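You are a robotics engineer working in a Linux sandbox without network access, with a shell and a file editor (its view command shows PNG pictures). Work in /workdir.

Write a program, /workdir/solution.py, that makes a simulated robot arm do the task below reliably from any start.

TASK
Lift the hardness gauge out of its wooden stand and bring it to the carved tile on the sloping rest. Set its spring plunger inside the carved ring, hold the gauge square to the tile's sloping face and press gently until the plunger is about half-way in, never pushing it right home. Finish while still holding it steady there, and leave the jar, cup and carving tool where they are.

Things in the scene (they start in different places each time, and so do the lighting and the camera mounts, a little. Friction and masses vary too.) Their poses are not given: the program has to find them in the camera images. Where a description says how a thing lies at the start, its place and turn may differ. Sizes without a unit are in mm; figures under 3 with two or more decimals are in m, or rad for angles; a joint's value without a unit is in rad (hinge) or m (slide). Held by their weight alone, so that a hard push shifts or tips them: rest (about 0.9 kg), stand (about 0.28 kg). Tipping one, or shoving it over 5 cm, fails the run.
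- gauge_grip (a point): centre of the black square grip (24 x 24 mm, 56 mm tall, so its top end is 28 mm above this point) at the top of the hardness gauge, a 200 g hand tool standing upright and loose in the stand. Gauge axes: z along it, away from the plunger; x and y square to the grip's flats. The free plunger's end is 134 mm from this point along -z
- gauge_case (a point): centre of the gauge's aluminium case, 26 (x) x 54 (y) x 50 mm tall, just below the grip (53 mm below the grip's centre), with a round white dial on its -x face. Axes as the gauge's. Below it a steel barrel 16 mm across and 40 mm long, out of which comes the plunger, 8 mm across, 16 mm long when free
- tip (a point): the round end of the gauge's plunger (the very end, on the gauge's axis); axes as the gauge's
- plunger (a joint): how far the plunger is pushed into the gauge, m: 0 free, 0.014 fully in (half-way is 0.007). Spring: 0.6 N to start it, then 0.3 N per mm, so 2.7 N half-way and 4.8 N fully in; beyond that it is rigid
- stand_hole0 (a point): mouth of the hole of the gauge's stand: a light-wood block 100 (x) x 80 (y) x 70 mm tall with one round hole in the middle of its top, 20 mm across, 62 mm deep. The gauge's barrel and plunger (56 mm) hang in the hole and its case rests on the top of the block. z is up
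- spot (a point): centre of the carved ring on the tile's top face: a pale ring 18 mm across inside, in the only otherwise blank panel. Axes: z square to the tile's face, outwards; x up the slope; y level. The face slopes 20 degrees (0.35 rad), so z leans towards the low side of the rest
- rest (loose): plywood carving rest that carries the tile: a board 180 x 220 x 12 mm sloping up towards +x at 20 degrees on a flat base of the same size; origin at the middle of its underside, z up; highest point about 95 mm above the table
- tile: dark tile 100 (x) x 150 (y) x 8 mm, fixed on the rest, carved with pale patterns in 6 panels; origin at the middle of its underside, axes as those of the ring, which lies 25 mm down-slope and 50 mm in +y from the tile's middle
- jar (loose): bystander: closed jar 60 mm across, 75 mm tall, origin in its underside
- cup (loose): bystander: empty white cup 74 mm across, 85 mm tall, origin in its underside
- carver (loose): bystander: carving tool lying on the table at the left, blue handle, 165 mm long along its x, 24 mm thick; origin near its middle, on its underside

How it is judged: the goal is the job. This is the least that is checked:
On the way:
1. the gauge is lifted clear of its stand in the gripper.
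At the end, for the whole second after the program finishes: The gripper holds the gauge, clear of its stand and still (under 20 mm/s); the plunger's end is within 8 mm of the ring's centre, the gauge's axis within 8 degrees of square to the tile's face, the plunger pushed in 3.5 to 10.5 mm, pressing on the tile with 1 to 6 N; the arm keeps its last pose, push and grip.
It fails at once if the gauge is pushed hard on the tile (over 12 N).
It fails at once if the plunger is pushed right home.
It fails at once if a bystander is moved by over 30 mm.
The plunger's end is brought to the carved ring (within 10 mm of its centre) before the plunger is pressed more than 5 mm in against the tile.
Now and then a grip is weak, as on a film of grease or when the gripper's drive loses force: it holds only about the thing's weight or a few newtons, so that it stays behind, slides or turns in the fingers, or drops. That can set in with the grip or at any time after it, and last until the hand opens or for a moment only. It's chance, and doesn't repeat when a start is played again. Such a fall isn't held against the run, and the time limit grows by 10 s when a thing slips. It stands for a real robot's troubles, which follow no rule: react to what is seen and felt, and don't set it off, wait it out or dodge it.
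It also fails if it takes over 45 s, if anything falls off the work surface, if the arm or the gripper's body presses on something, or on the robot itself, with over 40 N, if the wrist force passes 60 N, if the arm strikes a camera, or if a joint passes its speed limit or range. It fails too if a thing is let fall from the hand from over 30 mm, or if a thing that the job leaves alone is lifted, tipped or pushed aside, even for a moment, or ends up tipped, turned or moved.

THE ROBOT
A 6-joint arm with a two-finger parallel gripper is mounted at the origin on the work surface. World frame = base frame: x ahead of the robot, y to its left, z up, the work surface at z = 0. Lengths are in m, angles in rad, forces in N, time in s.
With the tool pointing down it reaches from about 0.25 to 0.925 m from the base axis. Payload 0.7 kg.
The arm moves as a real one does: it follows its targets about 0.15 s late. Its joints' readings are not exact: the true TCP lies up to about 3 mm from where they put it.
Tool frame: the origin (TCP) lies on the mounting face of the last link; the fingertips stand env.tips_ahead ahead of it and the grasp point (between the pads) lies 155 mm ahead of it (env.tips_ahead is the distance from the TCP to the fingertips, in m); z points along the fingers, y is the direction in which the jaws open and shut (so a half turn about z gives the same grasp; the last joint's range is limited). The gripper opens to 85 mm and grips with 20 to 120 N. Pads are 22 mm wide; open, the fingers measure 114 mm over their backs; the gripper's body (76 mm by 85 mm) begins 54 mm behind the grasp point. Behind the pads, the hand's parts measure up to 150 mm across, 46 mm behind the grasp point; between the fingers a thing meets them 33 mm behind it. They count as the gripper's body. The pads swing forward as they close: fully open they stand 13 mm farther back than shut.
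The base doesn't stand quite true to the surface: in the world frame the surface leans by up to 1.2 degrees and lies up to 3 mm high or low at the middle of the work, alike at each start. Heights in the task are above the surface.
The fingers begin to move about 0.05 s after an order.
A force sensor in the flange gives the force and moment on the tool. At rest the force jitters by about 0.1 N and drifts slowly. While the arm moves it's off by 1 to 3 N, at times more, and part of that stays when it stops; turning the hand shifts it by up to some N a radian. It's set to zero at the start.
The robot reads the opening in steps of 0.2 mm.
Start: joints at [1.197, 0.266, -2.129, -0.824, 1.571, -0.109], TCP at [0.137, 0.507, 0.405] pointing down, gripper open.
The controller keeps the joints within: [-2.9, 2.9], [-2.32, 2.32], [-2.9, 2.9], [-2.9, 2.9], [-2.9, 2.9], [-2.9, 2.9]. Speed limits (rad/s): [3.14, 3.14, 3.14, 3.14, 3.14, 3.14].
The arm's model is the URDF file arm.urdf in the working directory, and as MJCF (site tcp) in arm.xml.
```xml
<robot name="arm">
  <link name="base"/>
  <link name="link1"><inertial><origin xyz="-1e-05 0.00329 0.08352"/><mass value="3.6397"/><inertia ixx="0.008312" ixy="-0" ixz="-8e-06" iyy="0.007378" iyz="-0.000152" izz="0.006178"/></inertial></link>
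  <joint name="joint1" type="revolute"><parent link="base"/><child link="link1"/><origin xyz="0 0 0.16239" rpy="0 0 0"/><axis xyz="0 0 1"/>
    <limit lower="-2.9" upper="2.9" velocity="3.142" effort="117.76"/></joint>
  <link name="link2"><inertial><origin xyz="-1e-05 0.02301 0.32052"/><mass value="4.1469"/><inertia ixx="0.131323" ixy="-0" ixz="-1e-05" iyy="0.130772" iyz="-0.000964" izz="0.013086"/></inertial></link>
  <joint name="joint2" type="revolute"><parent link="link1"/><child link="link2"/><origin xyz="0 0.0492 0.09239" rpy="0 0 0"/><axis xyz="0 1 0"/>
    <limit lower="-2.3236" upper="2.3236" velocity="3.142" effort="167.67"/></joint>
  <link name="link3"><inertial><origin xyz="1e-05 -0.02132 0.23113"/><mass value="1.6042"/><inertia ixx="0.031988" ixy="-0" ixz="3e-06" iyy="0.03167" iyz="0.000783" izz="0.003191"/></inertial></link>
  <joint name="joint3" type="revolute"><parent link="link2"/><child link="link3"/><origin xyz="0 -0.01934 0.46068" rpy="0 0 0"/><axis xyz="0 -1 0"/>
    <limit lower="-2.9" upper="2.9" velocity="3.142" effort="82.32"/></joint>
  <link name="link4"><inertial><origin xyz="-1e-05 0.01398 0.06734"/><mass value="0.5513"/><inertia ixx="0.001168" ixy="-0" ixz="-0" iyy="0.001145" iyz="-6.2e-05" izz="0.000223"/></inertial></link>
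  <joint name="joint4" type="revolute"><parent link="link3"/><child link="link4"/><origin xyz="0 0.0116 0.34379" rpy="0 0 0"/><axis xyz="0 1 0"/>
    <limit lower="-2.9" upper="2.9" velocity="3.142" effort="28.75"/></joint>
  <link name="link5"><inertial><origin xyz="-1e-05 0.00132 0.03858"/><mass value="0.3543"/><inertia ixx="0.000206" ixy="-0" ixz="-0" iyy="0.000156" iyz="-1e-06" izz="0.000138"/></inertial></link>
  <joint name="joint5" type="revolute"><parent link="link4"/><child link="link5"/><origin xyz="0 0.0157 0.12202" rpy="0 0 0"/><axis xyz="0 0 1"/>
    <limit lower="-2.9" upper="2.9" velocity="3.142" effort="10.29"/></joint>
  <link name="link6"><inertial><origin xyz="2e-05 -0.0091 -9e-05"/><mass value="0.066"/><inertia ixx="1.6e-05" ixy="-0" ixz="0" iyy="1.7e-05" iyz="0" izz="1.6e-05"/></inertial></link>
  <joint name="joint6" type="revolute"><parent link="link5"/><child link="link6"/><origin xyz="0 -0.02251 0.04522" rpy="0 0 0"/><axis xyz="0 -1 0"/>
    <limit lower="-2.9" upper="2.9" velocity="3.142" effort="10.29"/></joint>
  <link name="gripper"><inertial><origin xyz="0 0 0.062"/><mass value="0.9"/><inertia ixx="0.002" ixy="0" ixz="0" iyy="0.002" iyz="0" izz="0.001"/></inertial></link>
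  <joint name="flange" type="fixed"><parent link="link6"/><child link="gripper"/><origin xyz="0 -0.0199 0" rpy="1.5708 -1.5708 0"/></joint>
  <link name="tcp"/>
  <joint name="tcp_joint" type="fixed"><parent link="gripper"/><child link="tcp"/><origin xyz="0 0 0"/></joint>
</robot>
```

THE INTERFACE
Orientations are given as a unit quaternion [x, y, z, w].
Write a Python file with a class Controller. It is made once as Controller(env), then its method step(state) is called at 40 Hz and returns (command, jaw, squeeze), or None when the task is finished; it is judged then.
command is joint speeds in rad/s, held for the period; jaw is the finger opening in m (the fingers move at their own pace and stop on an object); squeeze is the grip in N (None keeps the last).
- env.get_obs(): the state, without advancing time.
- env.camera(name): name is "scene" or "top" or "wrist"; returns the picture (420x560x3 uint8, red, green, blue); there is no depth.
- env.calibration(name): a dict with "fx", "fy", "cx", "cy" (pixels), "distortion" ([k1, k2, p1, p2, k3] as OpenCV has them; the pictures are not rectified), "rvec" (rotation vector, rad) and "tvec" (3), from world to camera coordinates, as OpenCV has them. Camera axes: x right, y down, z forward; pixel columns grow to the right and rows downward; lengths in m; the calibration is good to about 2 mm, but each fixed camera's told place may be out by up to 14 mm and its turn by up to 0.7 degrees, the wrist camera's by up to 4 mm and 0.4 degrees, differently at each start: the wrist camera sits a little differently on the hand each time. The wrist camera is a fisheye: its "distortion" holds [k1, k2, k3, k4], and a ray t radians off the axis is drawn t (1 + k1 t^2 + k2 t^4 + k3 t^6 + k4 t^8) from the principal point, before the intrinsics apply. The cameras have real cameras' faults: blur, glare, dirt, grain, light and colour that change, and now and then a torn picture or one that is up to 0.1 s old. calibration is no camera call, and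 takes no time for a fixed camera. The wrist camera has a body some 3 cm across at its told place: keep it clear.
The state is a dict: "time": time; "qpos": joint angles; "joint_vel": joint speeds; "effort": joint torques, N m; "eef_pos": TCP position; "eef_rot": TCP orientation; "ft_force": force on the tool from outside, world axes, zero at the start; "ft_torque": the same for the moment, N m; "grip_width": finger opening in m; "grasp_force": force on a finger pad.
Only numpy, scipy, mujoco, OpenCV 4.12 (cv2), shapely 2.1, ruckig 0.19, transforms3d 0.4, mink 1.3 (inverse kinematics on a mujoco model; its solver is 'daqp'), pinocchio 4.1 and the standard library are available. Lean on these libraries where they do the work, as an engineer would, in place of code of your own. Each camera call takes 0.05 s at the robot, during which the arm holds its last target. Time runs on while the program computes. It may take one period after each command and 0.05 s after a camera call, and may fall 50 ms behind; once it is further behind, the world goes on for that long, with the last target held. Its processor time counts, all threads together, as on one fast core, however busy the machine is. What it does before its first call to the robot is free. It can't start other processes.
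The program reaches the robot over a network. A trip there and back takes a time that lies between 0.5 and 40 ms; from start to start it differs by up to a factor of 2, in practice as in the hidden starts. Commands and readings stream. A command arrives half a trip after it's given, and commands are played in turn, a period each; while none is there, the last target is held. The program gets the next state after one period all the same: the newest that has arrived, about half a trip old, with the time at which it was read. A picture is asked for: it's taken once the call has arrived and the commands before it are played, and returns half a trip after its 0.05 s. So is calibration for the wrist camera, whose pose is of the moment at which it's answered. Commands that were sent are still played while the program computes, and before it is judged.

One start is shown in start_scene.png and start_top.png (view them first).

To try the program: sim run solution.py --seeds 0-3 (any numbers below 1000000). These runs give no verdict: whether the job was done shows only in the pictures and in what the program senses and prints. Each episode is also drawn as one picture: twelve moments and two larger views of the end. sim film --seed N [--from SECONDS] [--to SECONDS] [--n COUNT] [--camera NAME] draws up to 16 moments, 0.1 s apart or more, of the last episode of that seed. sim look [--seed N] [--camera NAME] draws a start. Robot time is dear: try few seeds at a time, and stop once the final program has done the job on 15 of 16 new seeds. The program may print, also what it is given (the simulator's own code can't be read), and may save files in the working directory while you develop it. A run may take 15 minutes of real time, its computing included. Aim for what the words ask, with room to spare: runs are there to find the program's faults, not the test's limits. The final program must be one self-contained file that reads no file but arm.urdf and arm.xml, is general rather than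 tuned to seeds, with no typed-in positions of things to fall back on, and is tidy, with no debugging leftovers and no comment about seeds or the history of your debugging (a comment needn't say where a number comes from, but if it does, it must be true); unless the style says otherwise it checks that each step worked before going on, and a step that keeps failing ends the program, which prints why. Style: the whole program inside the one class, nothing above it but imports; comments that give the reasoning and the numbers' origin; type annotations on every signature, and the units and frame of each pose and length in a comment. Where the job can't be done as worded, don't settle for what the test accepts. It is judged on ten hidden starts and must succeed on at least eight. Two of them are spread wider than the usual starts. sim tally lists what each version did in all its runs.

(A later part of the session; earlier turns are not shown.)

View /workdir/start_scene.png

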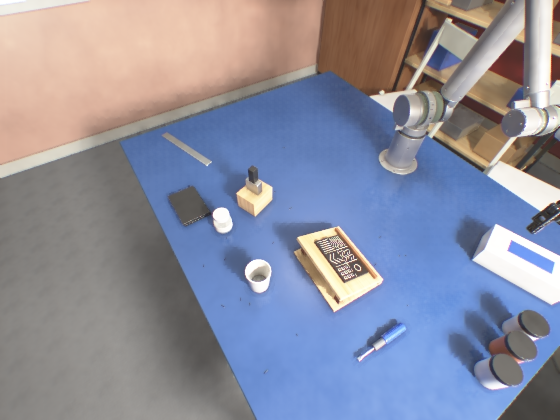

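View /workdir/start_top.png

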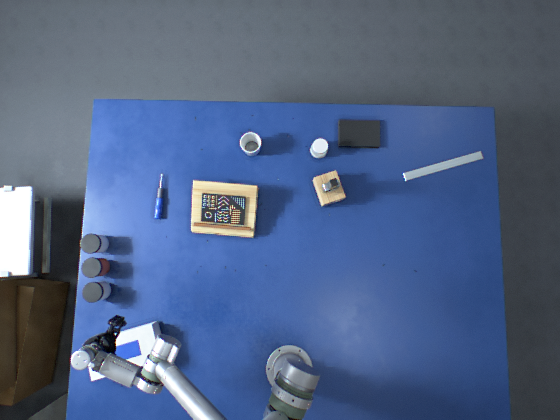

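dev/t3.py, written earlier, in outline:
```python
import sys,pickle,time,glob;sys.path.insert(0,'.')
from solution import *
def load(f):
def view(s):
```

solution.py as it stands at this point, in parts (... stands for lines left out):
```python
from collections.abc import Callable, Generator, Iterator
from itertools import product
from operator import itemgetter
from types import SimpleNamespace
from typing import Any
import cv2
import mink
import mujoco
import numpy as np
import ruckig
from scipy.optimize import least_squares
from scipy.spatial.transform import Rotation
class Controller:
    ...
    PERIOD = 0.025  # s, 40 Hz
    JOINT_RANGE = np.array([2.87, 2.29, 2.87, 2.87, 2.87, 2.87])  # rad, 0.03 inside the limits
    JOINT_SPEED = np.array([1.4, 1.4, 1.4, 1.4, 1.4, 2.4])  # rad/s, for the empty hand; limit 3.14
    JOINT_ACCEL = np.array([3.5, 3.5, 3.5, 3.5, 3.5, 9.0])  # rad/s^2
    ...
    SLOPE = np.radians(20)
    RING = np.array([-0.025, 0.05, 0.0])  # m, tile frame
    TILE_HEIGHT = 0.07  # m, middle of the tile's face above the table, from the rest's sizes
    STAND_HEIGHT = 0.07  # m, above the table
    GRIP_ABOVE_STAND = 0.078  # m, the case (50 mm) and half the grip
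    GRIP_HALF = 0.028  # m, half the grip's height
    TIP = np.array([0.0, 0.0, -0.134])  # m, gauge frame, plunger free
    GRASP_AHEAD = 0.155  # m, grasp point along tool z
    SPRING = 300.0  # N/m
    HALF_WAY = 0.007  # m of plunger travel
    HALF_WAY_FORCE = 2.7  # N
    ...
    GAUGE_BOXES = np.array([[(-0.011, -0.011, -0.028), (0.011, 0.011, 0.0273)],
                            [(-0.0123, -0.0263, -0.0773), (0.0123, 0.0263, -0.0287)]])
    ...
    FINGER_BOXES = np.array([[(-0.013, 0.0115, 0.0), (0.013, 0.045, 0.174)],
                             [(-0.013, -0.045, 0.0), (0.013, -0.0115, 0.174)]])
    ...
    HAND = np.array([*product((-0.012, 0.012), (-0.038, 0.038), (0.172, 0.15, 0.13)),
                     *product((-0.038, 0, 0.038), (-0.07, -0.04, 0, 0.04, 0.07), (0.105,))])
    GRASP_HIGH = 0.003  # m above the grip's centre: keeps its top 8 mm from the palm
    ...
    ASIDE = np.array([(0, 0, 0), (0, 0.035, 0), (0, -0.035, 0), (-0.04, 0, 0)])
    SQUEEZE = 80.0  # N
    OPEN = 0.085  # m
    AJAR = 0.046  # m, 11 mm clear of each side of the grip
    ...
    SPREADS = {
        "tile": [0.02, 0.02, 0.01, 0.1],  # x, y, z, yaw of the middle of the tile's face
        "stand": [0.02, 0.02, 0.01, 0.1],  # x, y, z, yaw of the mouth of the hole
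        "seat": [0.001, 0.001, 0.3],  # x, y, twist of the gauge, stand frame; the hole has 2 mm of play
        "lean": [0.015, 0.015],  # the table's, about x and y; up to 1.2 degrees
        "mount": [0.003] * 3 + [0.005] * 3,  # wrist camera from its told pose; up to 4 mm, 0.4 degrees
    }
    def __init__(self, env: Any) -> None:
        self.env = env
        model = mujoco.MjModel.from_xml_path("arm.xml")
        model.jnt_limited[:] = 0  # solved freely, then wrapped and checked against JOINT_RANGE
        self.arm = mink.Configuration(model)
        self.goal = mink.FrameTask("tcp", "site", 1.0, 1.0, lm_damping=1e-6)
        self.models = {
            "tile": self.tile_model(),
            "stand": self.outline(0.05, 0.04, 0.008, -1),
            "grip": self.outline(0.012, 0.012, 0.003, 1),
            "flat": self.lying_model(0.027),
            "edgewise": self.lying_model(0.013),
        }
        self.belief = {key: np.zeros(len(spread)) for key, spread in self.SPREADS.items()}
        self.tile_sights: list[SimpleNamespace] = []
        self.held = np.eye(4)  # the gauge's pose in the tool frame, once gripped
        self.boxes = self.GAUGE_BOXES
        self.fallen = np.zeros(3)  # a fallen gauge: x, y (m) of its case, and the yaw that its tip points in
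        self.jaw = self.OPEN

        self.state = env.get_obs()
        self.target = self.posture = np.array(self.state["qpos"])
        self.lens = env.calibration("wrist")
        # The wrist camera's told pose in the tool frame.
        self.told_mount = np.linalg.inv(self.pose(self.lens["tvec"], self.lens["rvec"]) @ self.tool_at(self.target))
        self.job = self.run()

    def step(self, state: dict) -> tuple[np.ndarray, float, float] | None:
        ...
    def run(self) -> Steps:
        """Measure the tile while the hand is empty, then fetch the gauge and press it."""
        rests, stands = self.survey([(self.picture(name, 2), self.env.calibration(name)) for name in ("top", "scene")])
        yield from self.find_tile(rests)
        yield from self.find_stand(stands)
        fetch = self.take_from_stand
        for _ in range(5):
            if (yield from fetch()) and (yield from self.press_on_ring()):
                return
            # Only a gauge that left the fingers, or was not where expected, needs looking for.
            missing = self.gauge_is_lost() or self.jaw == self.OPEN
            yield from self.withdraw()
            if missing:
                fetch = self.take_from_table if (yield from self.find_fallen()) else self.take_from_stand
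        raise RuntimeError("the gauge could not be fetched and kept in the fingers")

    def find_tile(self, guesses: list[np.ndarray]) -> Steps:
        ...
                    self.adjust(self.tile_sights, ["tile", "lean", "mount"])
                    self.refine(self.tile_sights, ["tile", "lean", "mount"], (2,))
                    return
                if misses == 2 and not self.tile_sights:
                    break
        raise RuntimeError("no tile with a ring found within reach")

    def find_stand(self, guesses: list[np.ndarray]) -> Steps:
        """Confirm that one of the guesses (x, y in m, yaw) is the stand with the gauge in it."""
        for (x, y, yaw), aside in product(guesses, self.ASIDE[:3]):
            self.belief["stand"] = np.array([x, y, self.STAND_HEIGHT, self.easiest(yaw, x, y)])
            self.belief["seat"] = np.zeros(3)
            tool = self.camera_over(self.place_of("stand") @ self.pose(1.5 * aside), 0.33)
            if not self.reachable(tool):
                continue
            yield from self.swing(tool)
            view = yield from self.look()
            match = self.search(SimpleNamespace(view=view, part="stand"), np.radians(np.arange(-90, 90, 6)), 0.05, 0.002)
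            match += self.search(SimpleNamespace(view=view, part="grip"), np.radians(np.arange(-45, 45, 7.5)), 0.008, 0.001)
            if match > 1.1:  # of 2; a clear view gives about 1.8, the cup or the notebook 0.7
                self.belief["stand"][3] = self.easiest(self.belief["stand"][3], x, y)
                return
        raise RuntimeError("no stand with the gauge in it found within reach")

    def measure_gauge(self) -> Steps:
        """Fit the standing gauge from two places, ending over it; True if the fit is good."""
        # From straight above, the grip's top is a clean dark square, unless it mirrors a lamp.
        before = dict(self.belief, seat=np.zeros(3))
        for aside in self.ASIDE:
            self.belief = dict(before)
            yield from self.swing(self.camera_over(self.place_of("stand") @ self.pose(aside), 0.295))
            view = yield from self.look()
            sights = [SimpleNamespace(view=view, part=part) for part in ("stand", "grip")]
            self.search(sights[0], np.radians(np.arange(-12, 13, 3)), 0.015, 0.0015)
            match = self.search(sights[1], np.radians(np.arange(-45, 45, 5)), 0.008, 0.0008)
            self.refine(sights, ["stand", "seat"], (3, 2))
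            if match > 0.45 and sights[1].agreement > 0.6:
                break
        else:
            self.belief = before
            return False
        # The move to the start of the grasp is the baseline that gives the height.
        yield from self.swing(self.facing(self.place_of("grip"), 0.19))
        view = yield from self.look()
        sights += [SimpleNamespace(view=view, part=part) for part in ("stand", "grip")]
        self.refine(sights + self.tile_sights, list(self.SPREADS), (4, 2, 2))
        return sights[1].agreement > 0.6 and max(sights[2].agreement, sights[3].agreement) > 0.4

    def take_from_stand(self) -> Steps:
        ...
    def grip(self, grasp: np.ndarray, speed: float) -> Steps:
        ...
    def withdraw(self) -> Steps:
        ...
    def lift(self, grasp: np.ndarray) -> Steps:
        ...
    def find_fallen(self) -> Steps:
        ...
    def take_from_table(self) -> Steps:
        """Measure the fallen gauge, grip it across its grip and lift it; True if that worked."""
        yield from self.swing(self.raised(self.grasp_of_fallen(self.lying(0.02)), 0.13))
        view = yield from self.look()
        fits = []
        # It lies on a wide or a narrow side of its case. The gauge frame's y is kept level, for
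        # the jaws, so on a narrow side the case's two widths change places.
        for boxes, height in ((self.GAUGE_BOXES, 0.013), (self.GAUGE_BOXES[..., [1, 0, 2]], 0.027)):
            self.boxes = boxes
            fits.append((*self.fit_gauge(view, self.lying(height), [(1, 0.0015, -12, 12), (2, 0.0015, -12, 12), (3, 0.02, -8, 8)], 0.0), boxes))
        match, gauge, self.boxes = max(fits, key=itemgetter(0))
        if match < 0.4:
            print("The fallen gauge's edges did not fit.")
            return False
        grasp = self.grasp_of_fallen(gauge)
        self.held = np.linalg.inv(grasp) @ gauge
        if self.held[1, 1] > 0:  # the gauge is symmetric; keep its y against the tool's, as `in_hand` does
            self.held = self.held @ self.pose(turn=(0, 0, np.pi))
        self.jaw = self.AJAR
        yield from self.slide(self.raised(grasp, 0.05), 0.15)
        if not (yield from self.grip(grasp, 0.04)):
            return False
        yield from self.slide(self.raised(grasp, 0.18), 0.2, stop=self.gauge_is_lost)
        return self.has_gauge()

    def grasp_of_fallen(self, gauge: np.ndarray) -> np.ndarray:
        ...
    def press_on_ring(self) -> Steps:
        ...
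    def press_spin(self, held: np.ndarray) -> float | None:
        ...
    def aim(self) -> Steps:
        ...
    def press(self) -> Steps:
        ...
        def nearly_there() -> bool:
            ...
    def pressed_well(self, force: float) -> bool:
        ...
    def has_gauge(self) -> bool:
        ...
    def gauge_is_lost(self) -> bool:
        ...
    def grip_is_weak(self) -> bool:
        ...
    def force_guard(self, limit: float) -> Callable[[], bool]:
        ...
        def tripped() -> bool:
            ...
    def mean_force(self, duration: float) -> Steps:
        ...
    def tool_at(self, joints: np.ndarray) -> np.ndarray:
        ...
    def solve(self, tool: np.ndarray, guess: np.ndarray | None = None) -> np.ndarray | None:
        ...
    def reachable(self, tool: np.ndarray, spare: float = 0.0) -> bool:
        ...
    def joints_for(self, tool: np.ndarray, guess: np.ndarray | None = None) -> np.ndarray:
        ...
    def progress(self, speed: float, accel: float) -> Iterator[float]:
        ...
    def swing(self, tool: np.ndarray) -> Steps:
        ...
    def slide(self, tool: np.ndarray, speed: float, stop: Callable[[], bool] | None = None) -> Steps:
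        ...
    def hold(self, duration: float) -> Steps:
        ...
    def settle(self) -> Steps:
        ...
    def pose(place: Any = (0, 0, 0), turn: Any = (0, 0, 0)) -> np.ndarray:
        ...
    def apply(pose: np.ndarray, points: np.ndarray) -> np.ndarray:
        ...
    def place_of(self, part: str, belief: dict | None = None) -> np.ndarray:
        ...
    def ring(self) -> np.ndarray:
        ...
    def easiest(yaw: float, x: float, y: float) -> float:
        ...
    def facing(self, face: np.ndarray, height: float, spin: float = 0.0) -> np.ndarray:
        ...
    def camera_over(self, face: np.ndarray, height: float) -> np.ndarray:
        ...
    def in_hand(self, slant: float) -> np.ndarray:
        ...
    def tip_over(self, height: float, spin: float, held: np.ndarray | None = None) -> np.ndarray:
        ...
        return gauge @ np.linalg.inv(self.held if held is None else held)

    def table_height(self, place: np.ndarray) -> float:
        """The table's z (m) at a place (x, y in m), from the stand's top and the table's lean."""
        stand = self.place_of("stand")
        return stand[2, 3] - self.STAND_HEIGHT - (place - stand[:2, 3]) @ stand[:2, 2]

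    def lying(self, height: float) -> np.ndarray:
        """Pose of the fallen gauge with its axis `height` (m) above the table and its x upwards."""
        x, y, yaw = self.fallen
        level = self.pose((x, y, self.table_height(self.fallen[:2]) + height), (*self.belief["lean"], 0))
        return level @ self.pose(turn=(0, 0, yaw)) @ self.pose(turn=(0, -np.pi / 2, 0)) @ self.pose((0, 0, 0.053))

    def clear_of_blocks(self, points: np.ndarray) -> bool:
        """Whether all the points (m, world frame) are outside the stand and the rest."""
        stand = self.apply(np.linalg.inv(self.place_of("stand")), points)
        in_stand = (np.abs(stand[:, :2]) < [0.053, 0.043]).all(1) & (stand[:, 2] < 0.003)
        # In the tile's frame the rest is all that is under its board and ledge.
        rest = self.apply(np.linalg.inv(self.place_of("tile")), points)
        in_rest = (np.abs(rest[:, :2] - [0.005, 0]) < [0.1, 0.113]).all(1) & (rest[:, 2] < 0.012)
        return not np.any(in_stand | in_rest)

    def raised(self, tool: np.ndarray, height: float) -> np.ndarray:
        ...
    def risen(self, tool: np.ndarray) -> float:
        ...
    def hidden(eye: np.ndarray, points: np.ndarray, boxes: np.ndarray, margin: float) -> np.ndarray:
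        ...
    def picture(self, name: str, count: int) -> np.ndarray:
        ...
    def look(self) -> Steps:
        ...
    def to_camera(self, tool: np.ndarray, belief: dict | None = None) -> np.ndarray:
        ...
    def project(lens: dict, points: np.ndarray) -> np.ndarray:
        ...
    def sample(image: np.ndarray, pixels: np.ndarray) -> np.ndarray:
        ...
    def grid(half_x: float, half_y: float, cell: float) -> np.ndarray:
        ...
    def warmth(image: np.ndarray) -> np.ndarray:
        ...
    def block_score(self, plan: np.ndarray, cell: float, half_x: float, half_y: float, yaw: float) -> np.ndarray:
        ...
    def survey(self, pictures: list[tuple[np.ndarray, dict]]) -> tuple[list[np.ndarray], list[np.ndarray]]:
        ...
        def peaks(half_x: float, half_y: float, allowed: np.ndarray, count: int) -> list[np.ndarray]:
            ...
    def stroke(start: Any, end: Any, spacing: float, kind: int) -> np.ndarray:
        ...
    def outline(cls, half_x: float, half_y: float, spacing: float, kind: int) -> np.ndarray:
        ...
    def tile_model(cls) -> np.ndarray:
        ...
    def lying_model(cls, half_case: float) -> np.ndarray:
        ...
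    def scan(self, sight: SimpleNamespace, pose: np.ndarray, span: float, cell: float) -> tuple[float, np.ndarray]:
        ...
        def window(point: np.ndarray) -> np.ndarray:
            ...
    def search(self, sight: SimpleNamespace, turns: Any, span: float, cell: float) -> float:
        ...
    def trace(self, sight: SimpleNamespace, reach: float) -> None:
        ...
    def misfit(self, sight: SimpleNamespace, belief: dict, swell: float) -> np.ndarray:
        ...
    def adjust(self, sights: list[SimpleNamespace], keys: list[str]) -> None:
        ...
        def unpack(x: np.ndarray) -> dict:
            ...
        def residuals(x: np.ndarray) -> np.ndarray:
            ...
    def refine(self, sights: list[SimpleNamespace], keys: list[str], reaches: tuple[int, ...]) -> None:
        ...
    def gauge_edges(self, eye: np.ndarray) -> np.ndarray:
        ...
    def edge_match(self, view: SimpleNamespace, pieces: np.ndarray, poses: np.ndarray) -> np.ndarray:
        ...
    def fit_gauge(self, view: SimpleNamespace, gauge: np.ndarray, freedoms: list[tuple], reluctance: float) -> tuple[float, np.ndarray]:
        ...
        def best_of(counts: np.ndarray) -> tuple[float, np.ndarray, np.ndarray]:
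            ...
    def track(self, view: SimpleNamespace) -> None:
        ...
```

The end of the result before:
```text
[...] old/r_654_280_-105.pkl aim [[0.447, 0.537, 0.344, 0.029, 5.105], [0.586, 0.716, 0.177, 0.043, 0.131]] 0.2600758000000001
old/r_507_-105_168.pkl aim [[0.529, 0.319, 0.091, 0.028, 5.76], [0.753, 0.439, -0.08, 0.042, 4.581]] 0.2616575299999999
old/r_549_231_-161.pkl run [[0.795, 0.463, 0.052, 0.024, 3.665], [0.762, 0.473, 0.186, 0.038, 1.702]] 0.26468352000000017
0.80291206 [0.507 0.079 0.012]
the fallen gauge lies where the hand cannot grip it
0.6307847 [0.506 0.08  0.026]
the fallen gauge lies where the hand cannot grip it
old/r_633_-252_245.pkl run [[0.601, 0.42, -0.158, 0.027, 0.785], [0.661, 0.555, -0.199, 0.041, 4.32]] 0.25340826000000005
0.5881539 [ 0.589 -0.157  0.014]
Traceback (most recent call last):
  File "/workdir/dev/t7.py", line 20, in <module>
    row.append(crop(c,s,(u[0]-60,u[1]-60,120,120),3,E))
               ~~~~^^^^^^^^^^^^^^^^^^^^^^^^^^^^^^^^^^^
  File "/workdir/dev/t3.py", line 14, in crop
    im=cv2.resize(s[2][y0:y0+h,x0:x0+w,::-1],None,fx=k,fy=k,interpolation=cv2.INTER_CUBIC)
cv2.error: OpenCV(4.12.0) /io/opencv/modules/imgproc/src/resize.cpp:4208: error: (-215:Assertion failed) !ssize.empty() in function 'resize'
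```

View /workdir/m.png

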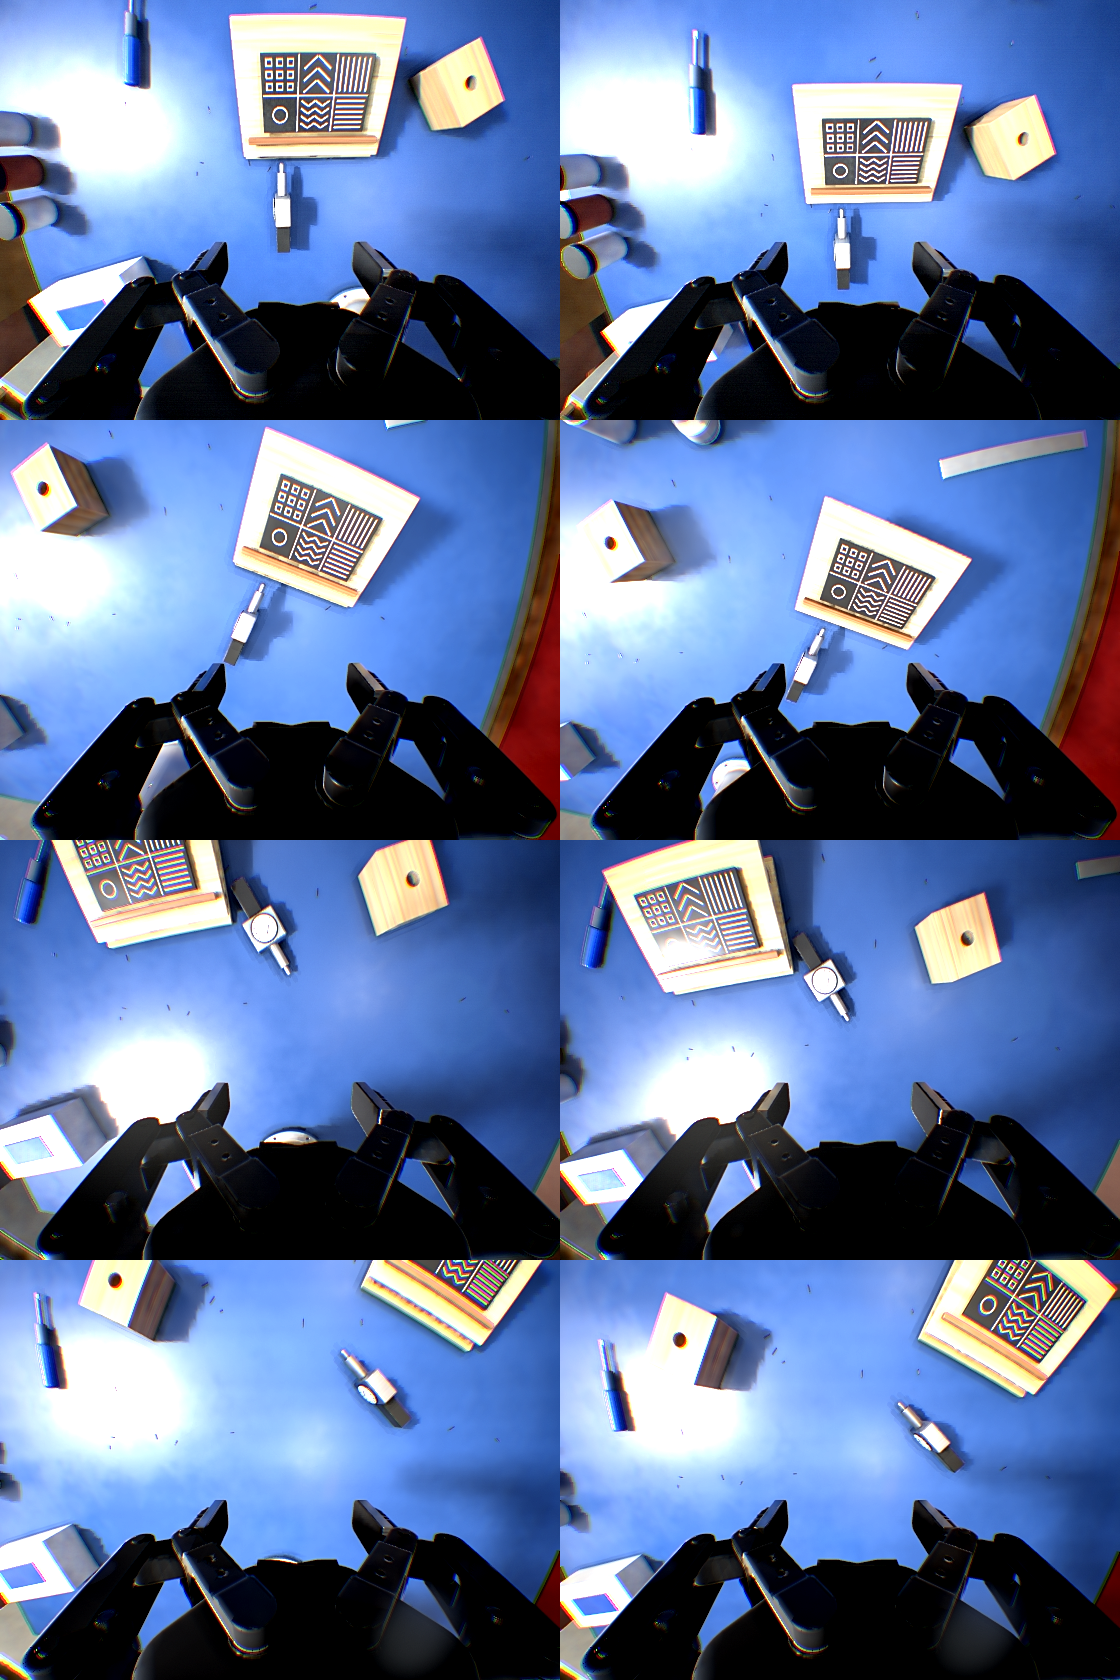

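```bash
cd /workdir; python - <<'E'
exec(open('dev/edit.py').read())
between('''        view = yield from self.look()
        # The gauge is grey''','''        grasp = self.grasp_of_fallen(gauge)''','''        found = self.spot_fallen((yield from self.look()), below)
        print("The gauge has fallen and lies on the table." if found else "No fallen gauge is seen.")
        return found

    def take_from_table(self) -> Steps:
        """Measure the fallen gauge, grip it across its grip and lift it; True if that worked."""
        yield from self.swing(self.raised(self.grasp_of_fallen(self.fallen), 0.13))
        freedoms = [(0, 0.0015, -2, 2), (1, 0.0012, -7, 7), (2, 0.0012, -7, 7), (3, 0.015, -6, 6)]
        match, gauge = self.fit_gauge((yield from self.look()), self.fallen, freedoms, 0.01)
        if match < 0.5:
            print("The fallen gauge's edges did not fit.")
            return False
''')
between('    def lying(self','    def clear_of_blocks','''    def lying(self, x: float, y: float, yaw: float, height: float) -> np.ndarray:
        """Pose of a gauge lying with its case at (x, y), `height` above the table (m), its x upwards."""
        level = self.pose((x, y, self.table_height(np.array([x, y])) + height), (*self.belief["lean"], 0))
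        return level @ self.pose(turn=(0, 0, yaw)) @ self.pose(turn=(0, -np.pi / 2, 0)) @ self.pose((0, 0, 0.053))

''')
rep('''self.fallen = np.zeros(3)  # a fallen gauge: x, y (m) of its case, and the yaw that its tip points in''','''self.fallen = np.eye(4)  # the gauge's pose on the table, should it fall''')
s+='''
    def spot_fallen(self, view: SimpleNamespace, near: np.ndarray) -> bool:
        """Look for the gauge lying within 0.22 m of `near` (x, y in m) and note its pose; True if seen."""
        # The gauge is grey where the table is blue. The blocks' tops are painted out.
        warmth = self.warmth(view.colour)
        for part, half in (("stand", (0.055, 0.045)), ("tile", (0.1, 0.11))):
            corners = self.apply(self.to_camera(view.tool) @ self.place_of(part), self.outline(*half, 0.01, 0)[:, :3])
            cv2.fillConvexPoly(warmth, cv2.convexHull(self.project(self.lens, corners).astype(np.int32)), float(warmth.min()))
        # It lies on a wide or a narrow side of its case. The gauge frame's y is kept level, for
        # the jaws, so on a narrow side the case's two widths change places.
        sides = {"flat": (self.GAUGE_BOXES, 0.013), "edgewise": (self.GAUGE_BOXES[..., [1, 0, 2]], 0.027)}
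        guesses = []
        for part, sector in product(sides, range(0, 360, 45)):
            view.channels[part] = 500 * warmth  # scaled to about grey levels
            self.belief[part] = np.array([*near, self.table_height(near) + sides[part][1] + 0.012, np.radians(sector)])
            match = self.search(SimpleNamespace(view=view, part=part), np.radians(np.arange(0, 45, 7.5)), 0.22, 0.003)
            guesses.append((match, *self.belief[part]))
        # The outline only proposes; the edges of the solid gauge decide.
        fits = []
        for (_, x, y, _, yaw), (self.boxes, height) in product(sorted(guesses)[-5:], sides.values()):
            freedoms = [(1, 0.002, -7, 7), (2, 0.002, -7, 7), (3, 0.03, -5, 5)]
            fits.append((*self.fit_gauge(view, self.lying(x, y, yaw, height), freedoms, 0.0), self.boxes))
        match, self.fallen, self.boxes = max(fits, key=itemgetter(0))
        return match > 0.6
'''
rep('''        for (_, x, y, _, yaw), (self.boxes, height) in product(sorted(guesses)[-5:], sides.values()):
            freedoms = [(1, 0.002, -7, 7), (2, 0.002, -7, 7), (3, 0.03, -5, 5)]
            fits.append((*self.fit_gauge(view, self.lying(x, y, yaw, height), freedoms, 0.0), self.boxes))''','''        freedoms = [(1, 0.002, -7, 7), (2, 0.002, -7, 7), (3, 0.03, -5, 5)]
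        for (_, x, y, _, yaw), (boxes, height) in product(sorted(guesses)[-5:], sides.values()):
            self.boxes = boxes
            fits.append((*self.fit_gauge(view, self.lying(x, y, yaw, height), freedoms, 0.0), boxes))''')
save()
E
cat > dev/t7.py <<'E'
exec(open('dev/t4.py').read().split('rng=')[0])
import glob;sys.path.insert(0,'dev')
from t3 import view,crop
cv2.setNumThreads(1);rows=[];fg=c.fit_gauge;M=[]
def f2(*a):
    r=fg(*a);M.append(r[0]);return r
c.fit_gauge=f2
for f in glob.glob('old/r_*'):
  sh,log,b,tm,lens,fx=pickle.load(open(f,'rb'))
  for s in (sh[-2:] if sh[-1][0]=='run' else [x for x in sh if x[0]=='find_stand'][-1:]):
    c.belief=dict(b);c.told_mount=tm;c.lens=lens;v=view(s);M.clear();t=time.process_time()
    ok=c.spot_fallen(v,np.linalg.inv(c.to_camera(v.tool))[:2,3]+[.03,0]);G=c.fallen
    print(f,s[0],ok,np.array(M),G[:3,3],time.process_time()-t)
    E=c.apply(G,c.gauge_edges(c.apply(np.linalg.inv(c.to_camera(v.tool)@G),np.zeros(3))).reshape(-1,3))
    u=np.clip(c.project(lens,c.apply(c.to_camera(v.tool),E)).mean(0).astype(int),60,[499,359])
    rows.append(crop(c,s,(u[0]-60,u[1]-60,120,120),3,E[::2]))
rows+=[rows[0]*0]*(-len(rows)%5)
cv2.imwrite('m.png',np.vstack([np.hstack(rows[i:i+5]) for i in range(0,len(rows),5)]))
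E
OMP_NUM_THREADS=1 python dev/t7.py
```

View /workdir/m.png

```text
old/r_486_-119_112.pkl find_stand False [0.508 0.539 0.445 0.458 0.445 0.436 0.452 0.488 0.444 0.504] [ 0.755 -0.074  0.028] 0.8396599699999999
old/r_437_119_-119.pkl run True [0.442 0.449 0.52  0.67  0.598 0.826 0.517 0.689 0.598 0.826] [0.202 0.17  0.029] 0.800392049
old/r_437_119_-119.pkl run True [0.462 0.433 0.462 0.433 0.469 0.48  0.547 0.681 0.539 0.819] [0.202 0.171 0.029] 0.81639594
old/r_430_196_-175.pkl find_stand False [0.35  0.403 0.556 0.567 0.476 0.521 0.533 0.549 0.556 0.562] [0.37  0.103 0.029] 0.8405948799999998
old/r_479_-280_126.pkl run True [0.302 0.338 0.555 0.659 0.604 0.801 0.555 0.655 0.604 0.799] [ 0.283 -0.15   0.025] 0.8156826800000001
old/r_479_-280_126.pkl run True [0.247 0.382 0.621 0.805 0.35  0.461 0.596 0.691 0.621 0.805] [ 0.283 -0.15   0.025] 0.7762786089999993
old/r_521_308_-245.pkl find_stand False [0.297 0.34  0.299 0.337 0.37  0.441 0.299 0.385 0.384 0.592] [ 0.685 -0.424  0.025] 0.8661537399999997
old/r_654_280_-105.pkl find_stand False [0.243 0.359 0.227 0.347 0.311 0.377 0.339 0.43  0.338 0.42 ] [0.726 0.158 0.031] 0.8318108200000003
old/r_507_-105_168.pkl find_stand False [0.458 0.502 0.466 0.526 0.473 0.482 0.489 0.53  0.496 0.527] [ 0.464 -0.006  0.03 ] 0.8797180500000001
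old/r_549_231_-161.pkl run True [0.587 0.568 0.803 0.631 0.521 0.539 0.715 0.601 0.803 0.631] [0.507 0.079 0.012] 0.8071309390000003
old/r_549_231_-161.pkl run True [0.636 0.597 0.487 0.515 0.693 0.629 0.483 0.523 0.812 0.685] [0.507 0.079 0.012] 0.8210346499999996
old/r_633_-252_245.pkl run True [0.526 0.574 0.646 0.749 0.554 0.626 0.448 0.454 0.646 0.749] [ 0.384 -0.191  0.026] 0.8606659400000005
old/r_633_-252_245.pkl run True [0.592 0.647 0.375 0.467 0.446 0.453 0.639 0.769 0.639 0.769] [ 0.384 -0.19   0.026] 0.8737982800000008
old/r_591_112_-77.pkl find_stand False [0.439 0.483 0.53  0.573 0.498 0.533 0.562 0.595 0.53  0.573] [0.493 0.028 0.029] 0.8943894889999999
old/r_493_-259_329.pkl find_stand False [0.311 0.353 0.298 0.334 0.383 0.383 0.413 0.408 0.319 0.38 ] [0.443 0.538 0.015] 0.8983273900000004
```

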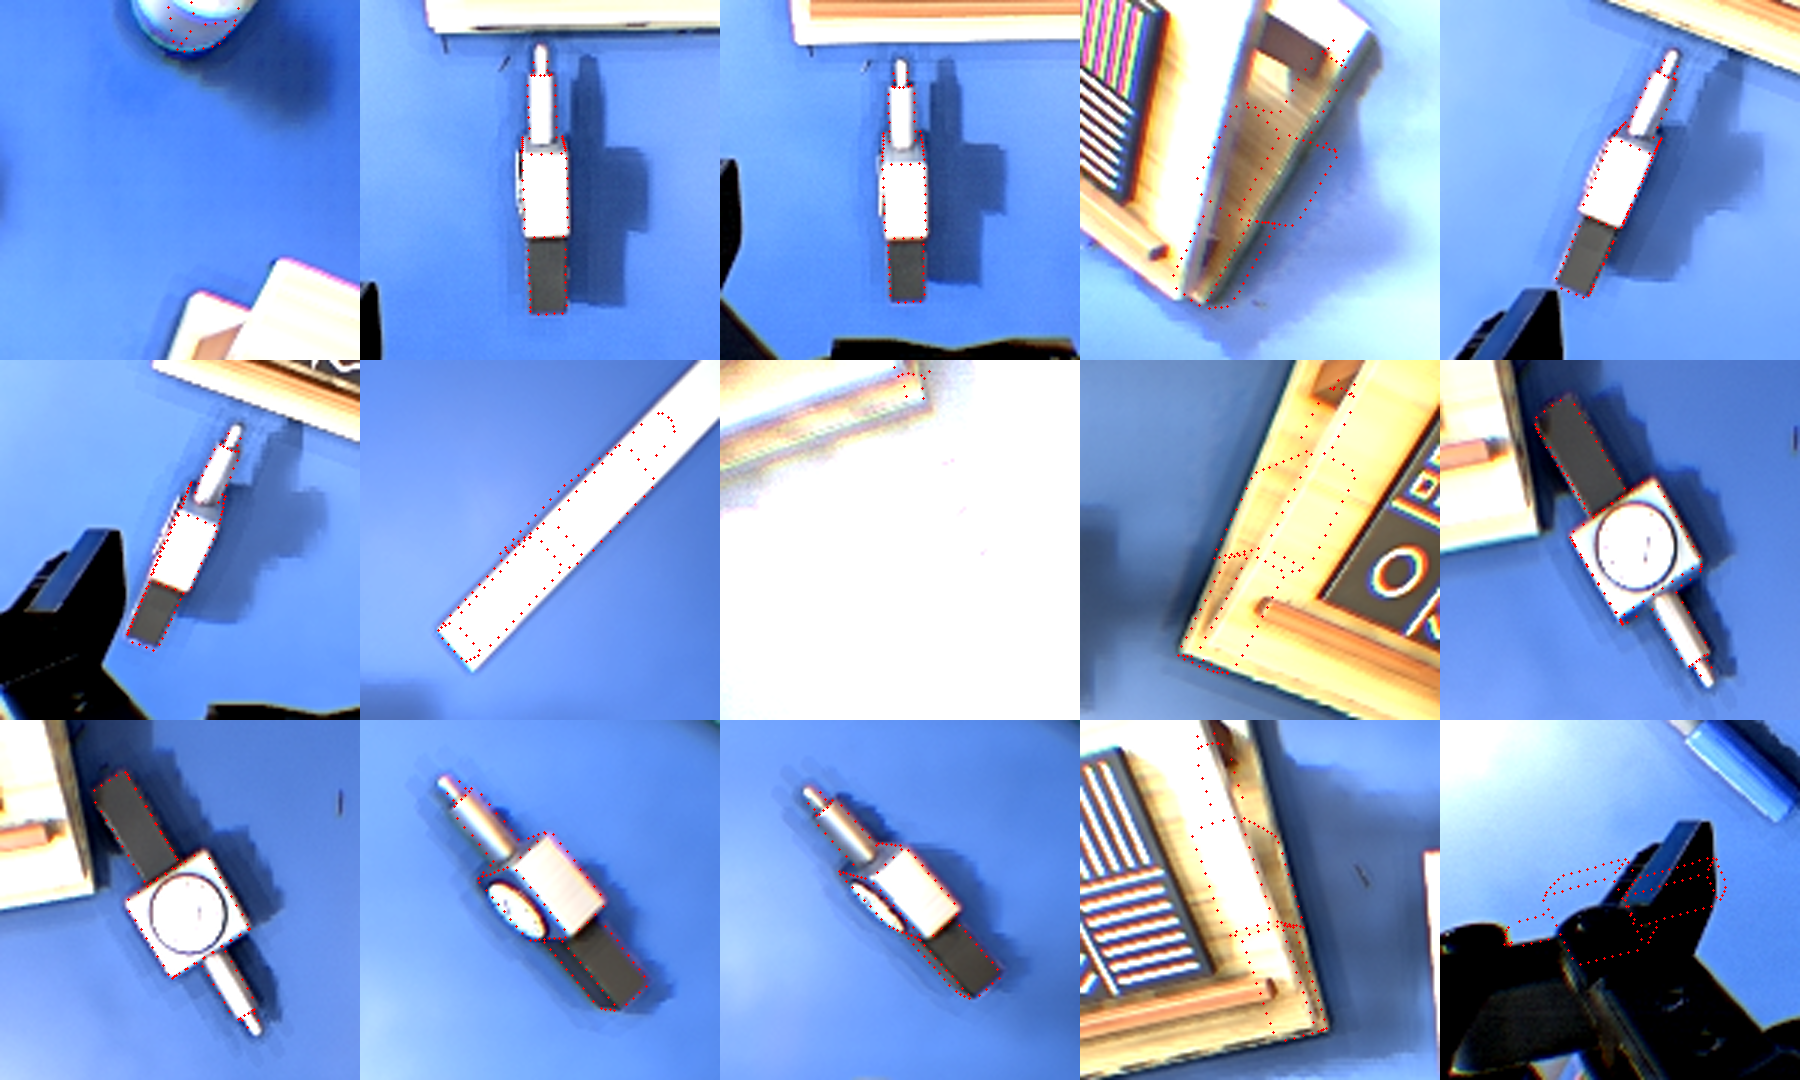

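```bash
cd /workdir; python - <<'E'
exec(open('dev/edit.py').read())
rep("        return match > 0.6\n","        return match > 0.65  # the gauge gives about 0.8, clutter up to 0.6\n")
rep('''        found = self.spot_fallen((yield from self.look()), below)
''','''        view = yield from self.look()
        standing = self.search(SimpleNamespace(view=view, part="grip"), np.radians(np.arange(-45, 45, 7.5)), 0.006, 0.001) > 0.65
        found = not standing and self.spot_fallen(view, below)
''')
save()
E
cat > dev/build.sh <<'E'
cat solution.py dev/wrap.py > dev/logged.py
for m in 0 1; do (cat solution.py dev/wrap.py; echo MODE=$m; cat dev/inj.py) > dev/drop$m.py; done
E
sh dev/build.sh; sim run dev/drop0.py --seeds 10,20 ; sim run dev/drop1.py --seeds 21,23
```

```text
seed 10: ran (38.69 s, 2.09 s of it while the program computed)
  peaks (forces smoothed over 0.04 s; joint_speed as a share of its limit): {'wrist_N': 6.26, 'joint_speed': 0.74}
  printed:
    id 479_-280_126
      8.9 measure_gauge [1.   1.   0.68 0.67 1.   0.96]
      12.0 tip [ -2.   0. 293.] swing 0.8 pad 79
      13.5 tip [ -2.1  -0.  295. ] swing 0.3 pad 79
    inject 0
    The gauge has fallen and lies on the table.
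      30.3 tip [126.5   0.  154.5] swing -57.3 pad 79
      30.3 aim [0.]
      32.6 tip [126.   -0.  155.7] swing -57.3 pad 79
      32.6 aim [0.48]
      37.3 tip [126.5   0.  154.5] swing -57.3 pad 79
      37.3 aim [0.66]
    Pressing with 2.87 N; by the camera 7.1 mm in, 2.9 mm from the ring's centre, 0.6 degrees from square.
seed 20: ran (38.86 s, 1.99 s of it while the program computed)
  peaks (forces smoothed over 0.04 s; joint_speed as a share of its limit): {'wrist_N': 7.72, 'joint_speed': 0.74}
  printed:
    id 437_119_-119
      8.5 measure_gauge [1.   1.   0.68 1.   1.   0.95]
      11.6 tip [ -3.2   0.  293.5] swing 0.5 pad 78
      13.1 tip [ -2.8  -0.  294. ] swing 0.3 pad 78
    inject 0
    The gauge has fallen and lies on the table.
      30.7 tip [117.8   0.  111.6] swing -53.8 pad 76
      30.7 aim [0.01]
      33.0 tip [117.8   0.  111.6] swing -53.8 pad 76
      33.0 aim [0.08]
      37.4 tip [118.    0.  112.2] swing -53.9 pad 76
      37.4 aim [0.28]
    Pressing with 2.48 N; by the camera 9.8 mm in, 0.1 mm from the ring's centre, 0.2 degrees from square.
seed 10 drawn, picture: /workdir/pics/film_21_10.png
seed 20 drawn, picture: /workdir/pics/film_21_20.png
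2 run
seed 21: ran (38.15 s, 2.13 s of it while the program computed)
  peaks (forces smoothed over 0.04 s; joint_speed as a share of its limit): {'wrist_N': 5.96, 'joint_speed': 0.74}
  printed:
    id 633_-252_245
      9.2 measure_gauge [1.   1.   0.78 1.   1.   0.96]
      12.3 tip [ -1.7  -0.  292. ] swing 0.5 pad 79
      13.8 tip [ -0.9  -0.  292.5] swing -0.3 pad 79
    inject 1
    The gauge has fallen and lies on the table.
      30.1 tip [137.4   0.  168.6] swing -57.3 pad 79
      30.1 aim [0.]
      32.4 tip [136.8   0.  171.4] swing -57.2 pad 79
      32.4 aim [0.27]
      36.7 tip [136.7   0.  173.8] swing -57.2 pad 79
      36.7 aim [0.44]
    Pressing with 2.53 N; by the camera 6.8 mm in, 1.8 mm from the ring's centre, 0.9 degrees from square.
seed 23: ran (39.28 s, 2.15 s of it while the program computed)
  peaks (forces smoothed over 0.04 s; joint_speed as a share of its limit): {'wrist_N': 8.05, 'joint_speed': 0.74}
  printed:
    id 626_-91_259
      8.6 measure_gauge [0.98 1.   0.3  0.81 0.93 0.98]
    The grip is weak; gripping again.
      12.8 tip [ -1.8   0.  291.5] swing 0.8 pad 79
      14.4 tip [ -1.8   0.  291.5] swing 0.8 pad 79
    inject 1
    The gauge has fallen and lies on the table.
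      30.5 tip [138.5   0.  161.4] swing -57.3 pad 79
      30.5 aim [0.]
      32.8 tip [138.5   0.  161.7] swing -57.3 pad 79
      32.8 aim [0.24]
      37.9 tip [138.   -0.  160.9] swing -57.3 pad 79
      37.9 aim [0.3]
    Pressing with 2.56 N; by the camera 11.3 mm in, 1.4 mm from the ring's centre, 0.3 degrees from square.
seed 21 drawn, picture: /workdir/pics/film_23_21.png
seed 23 drawn, picture: /workdir/pics/film_23_23.png
2 run
```

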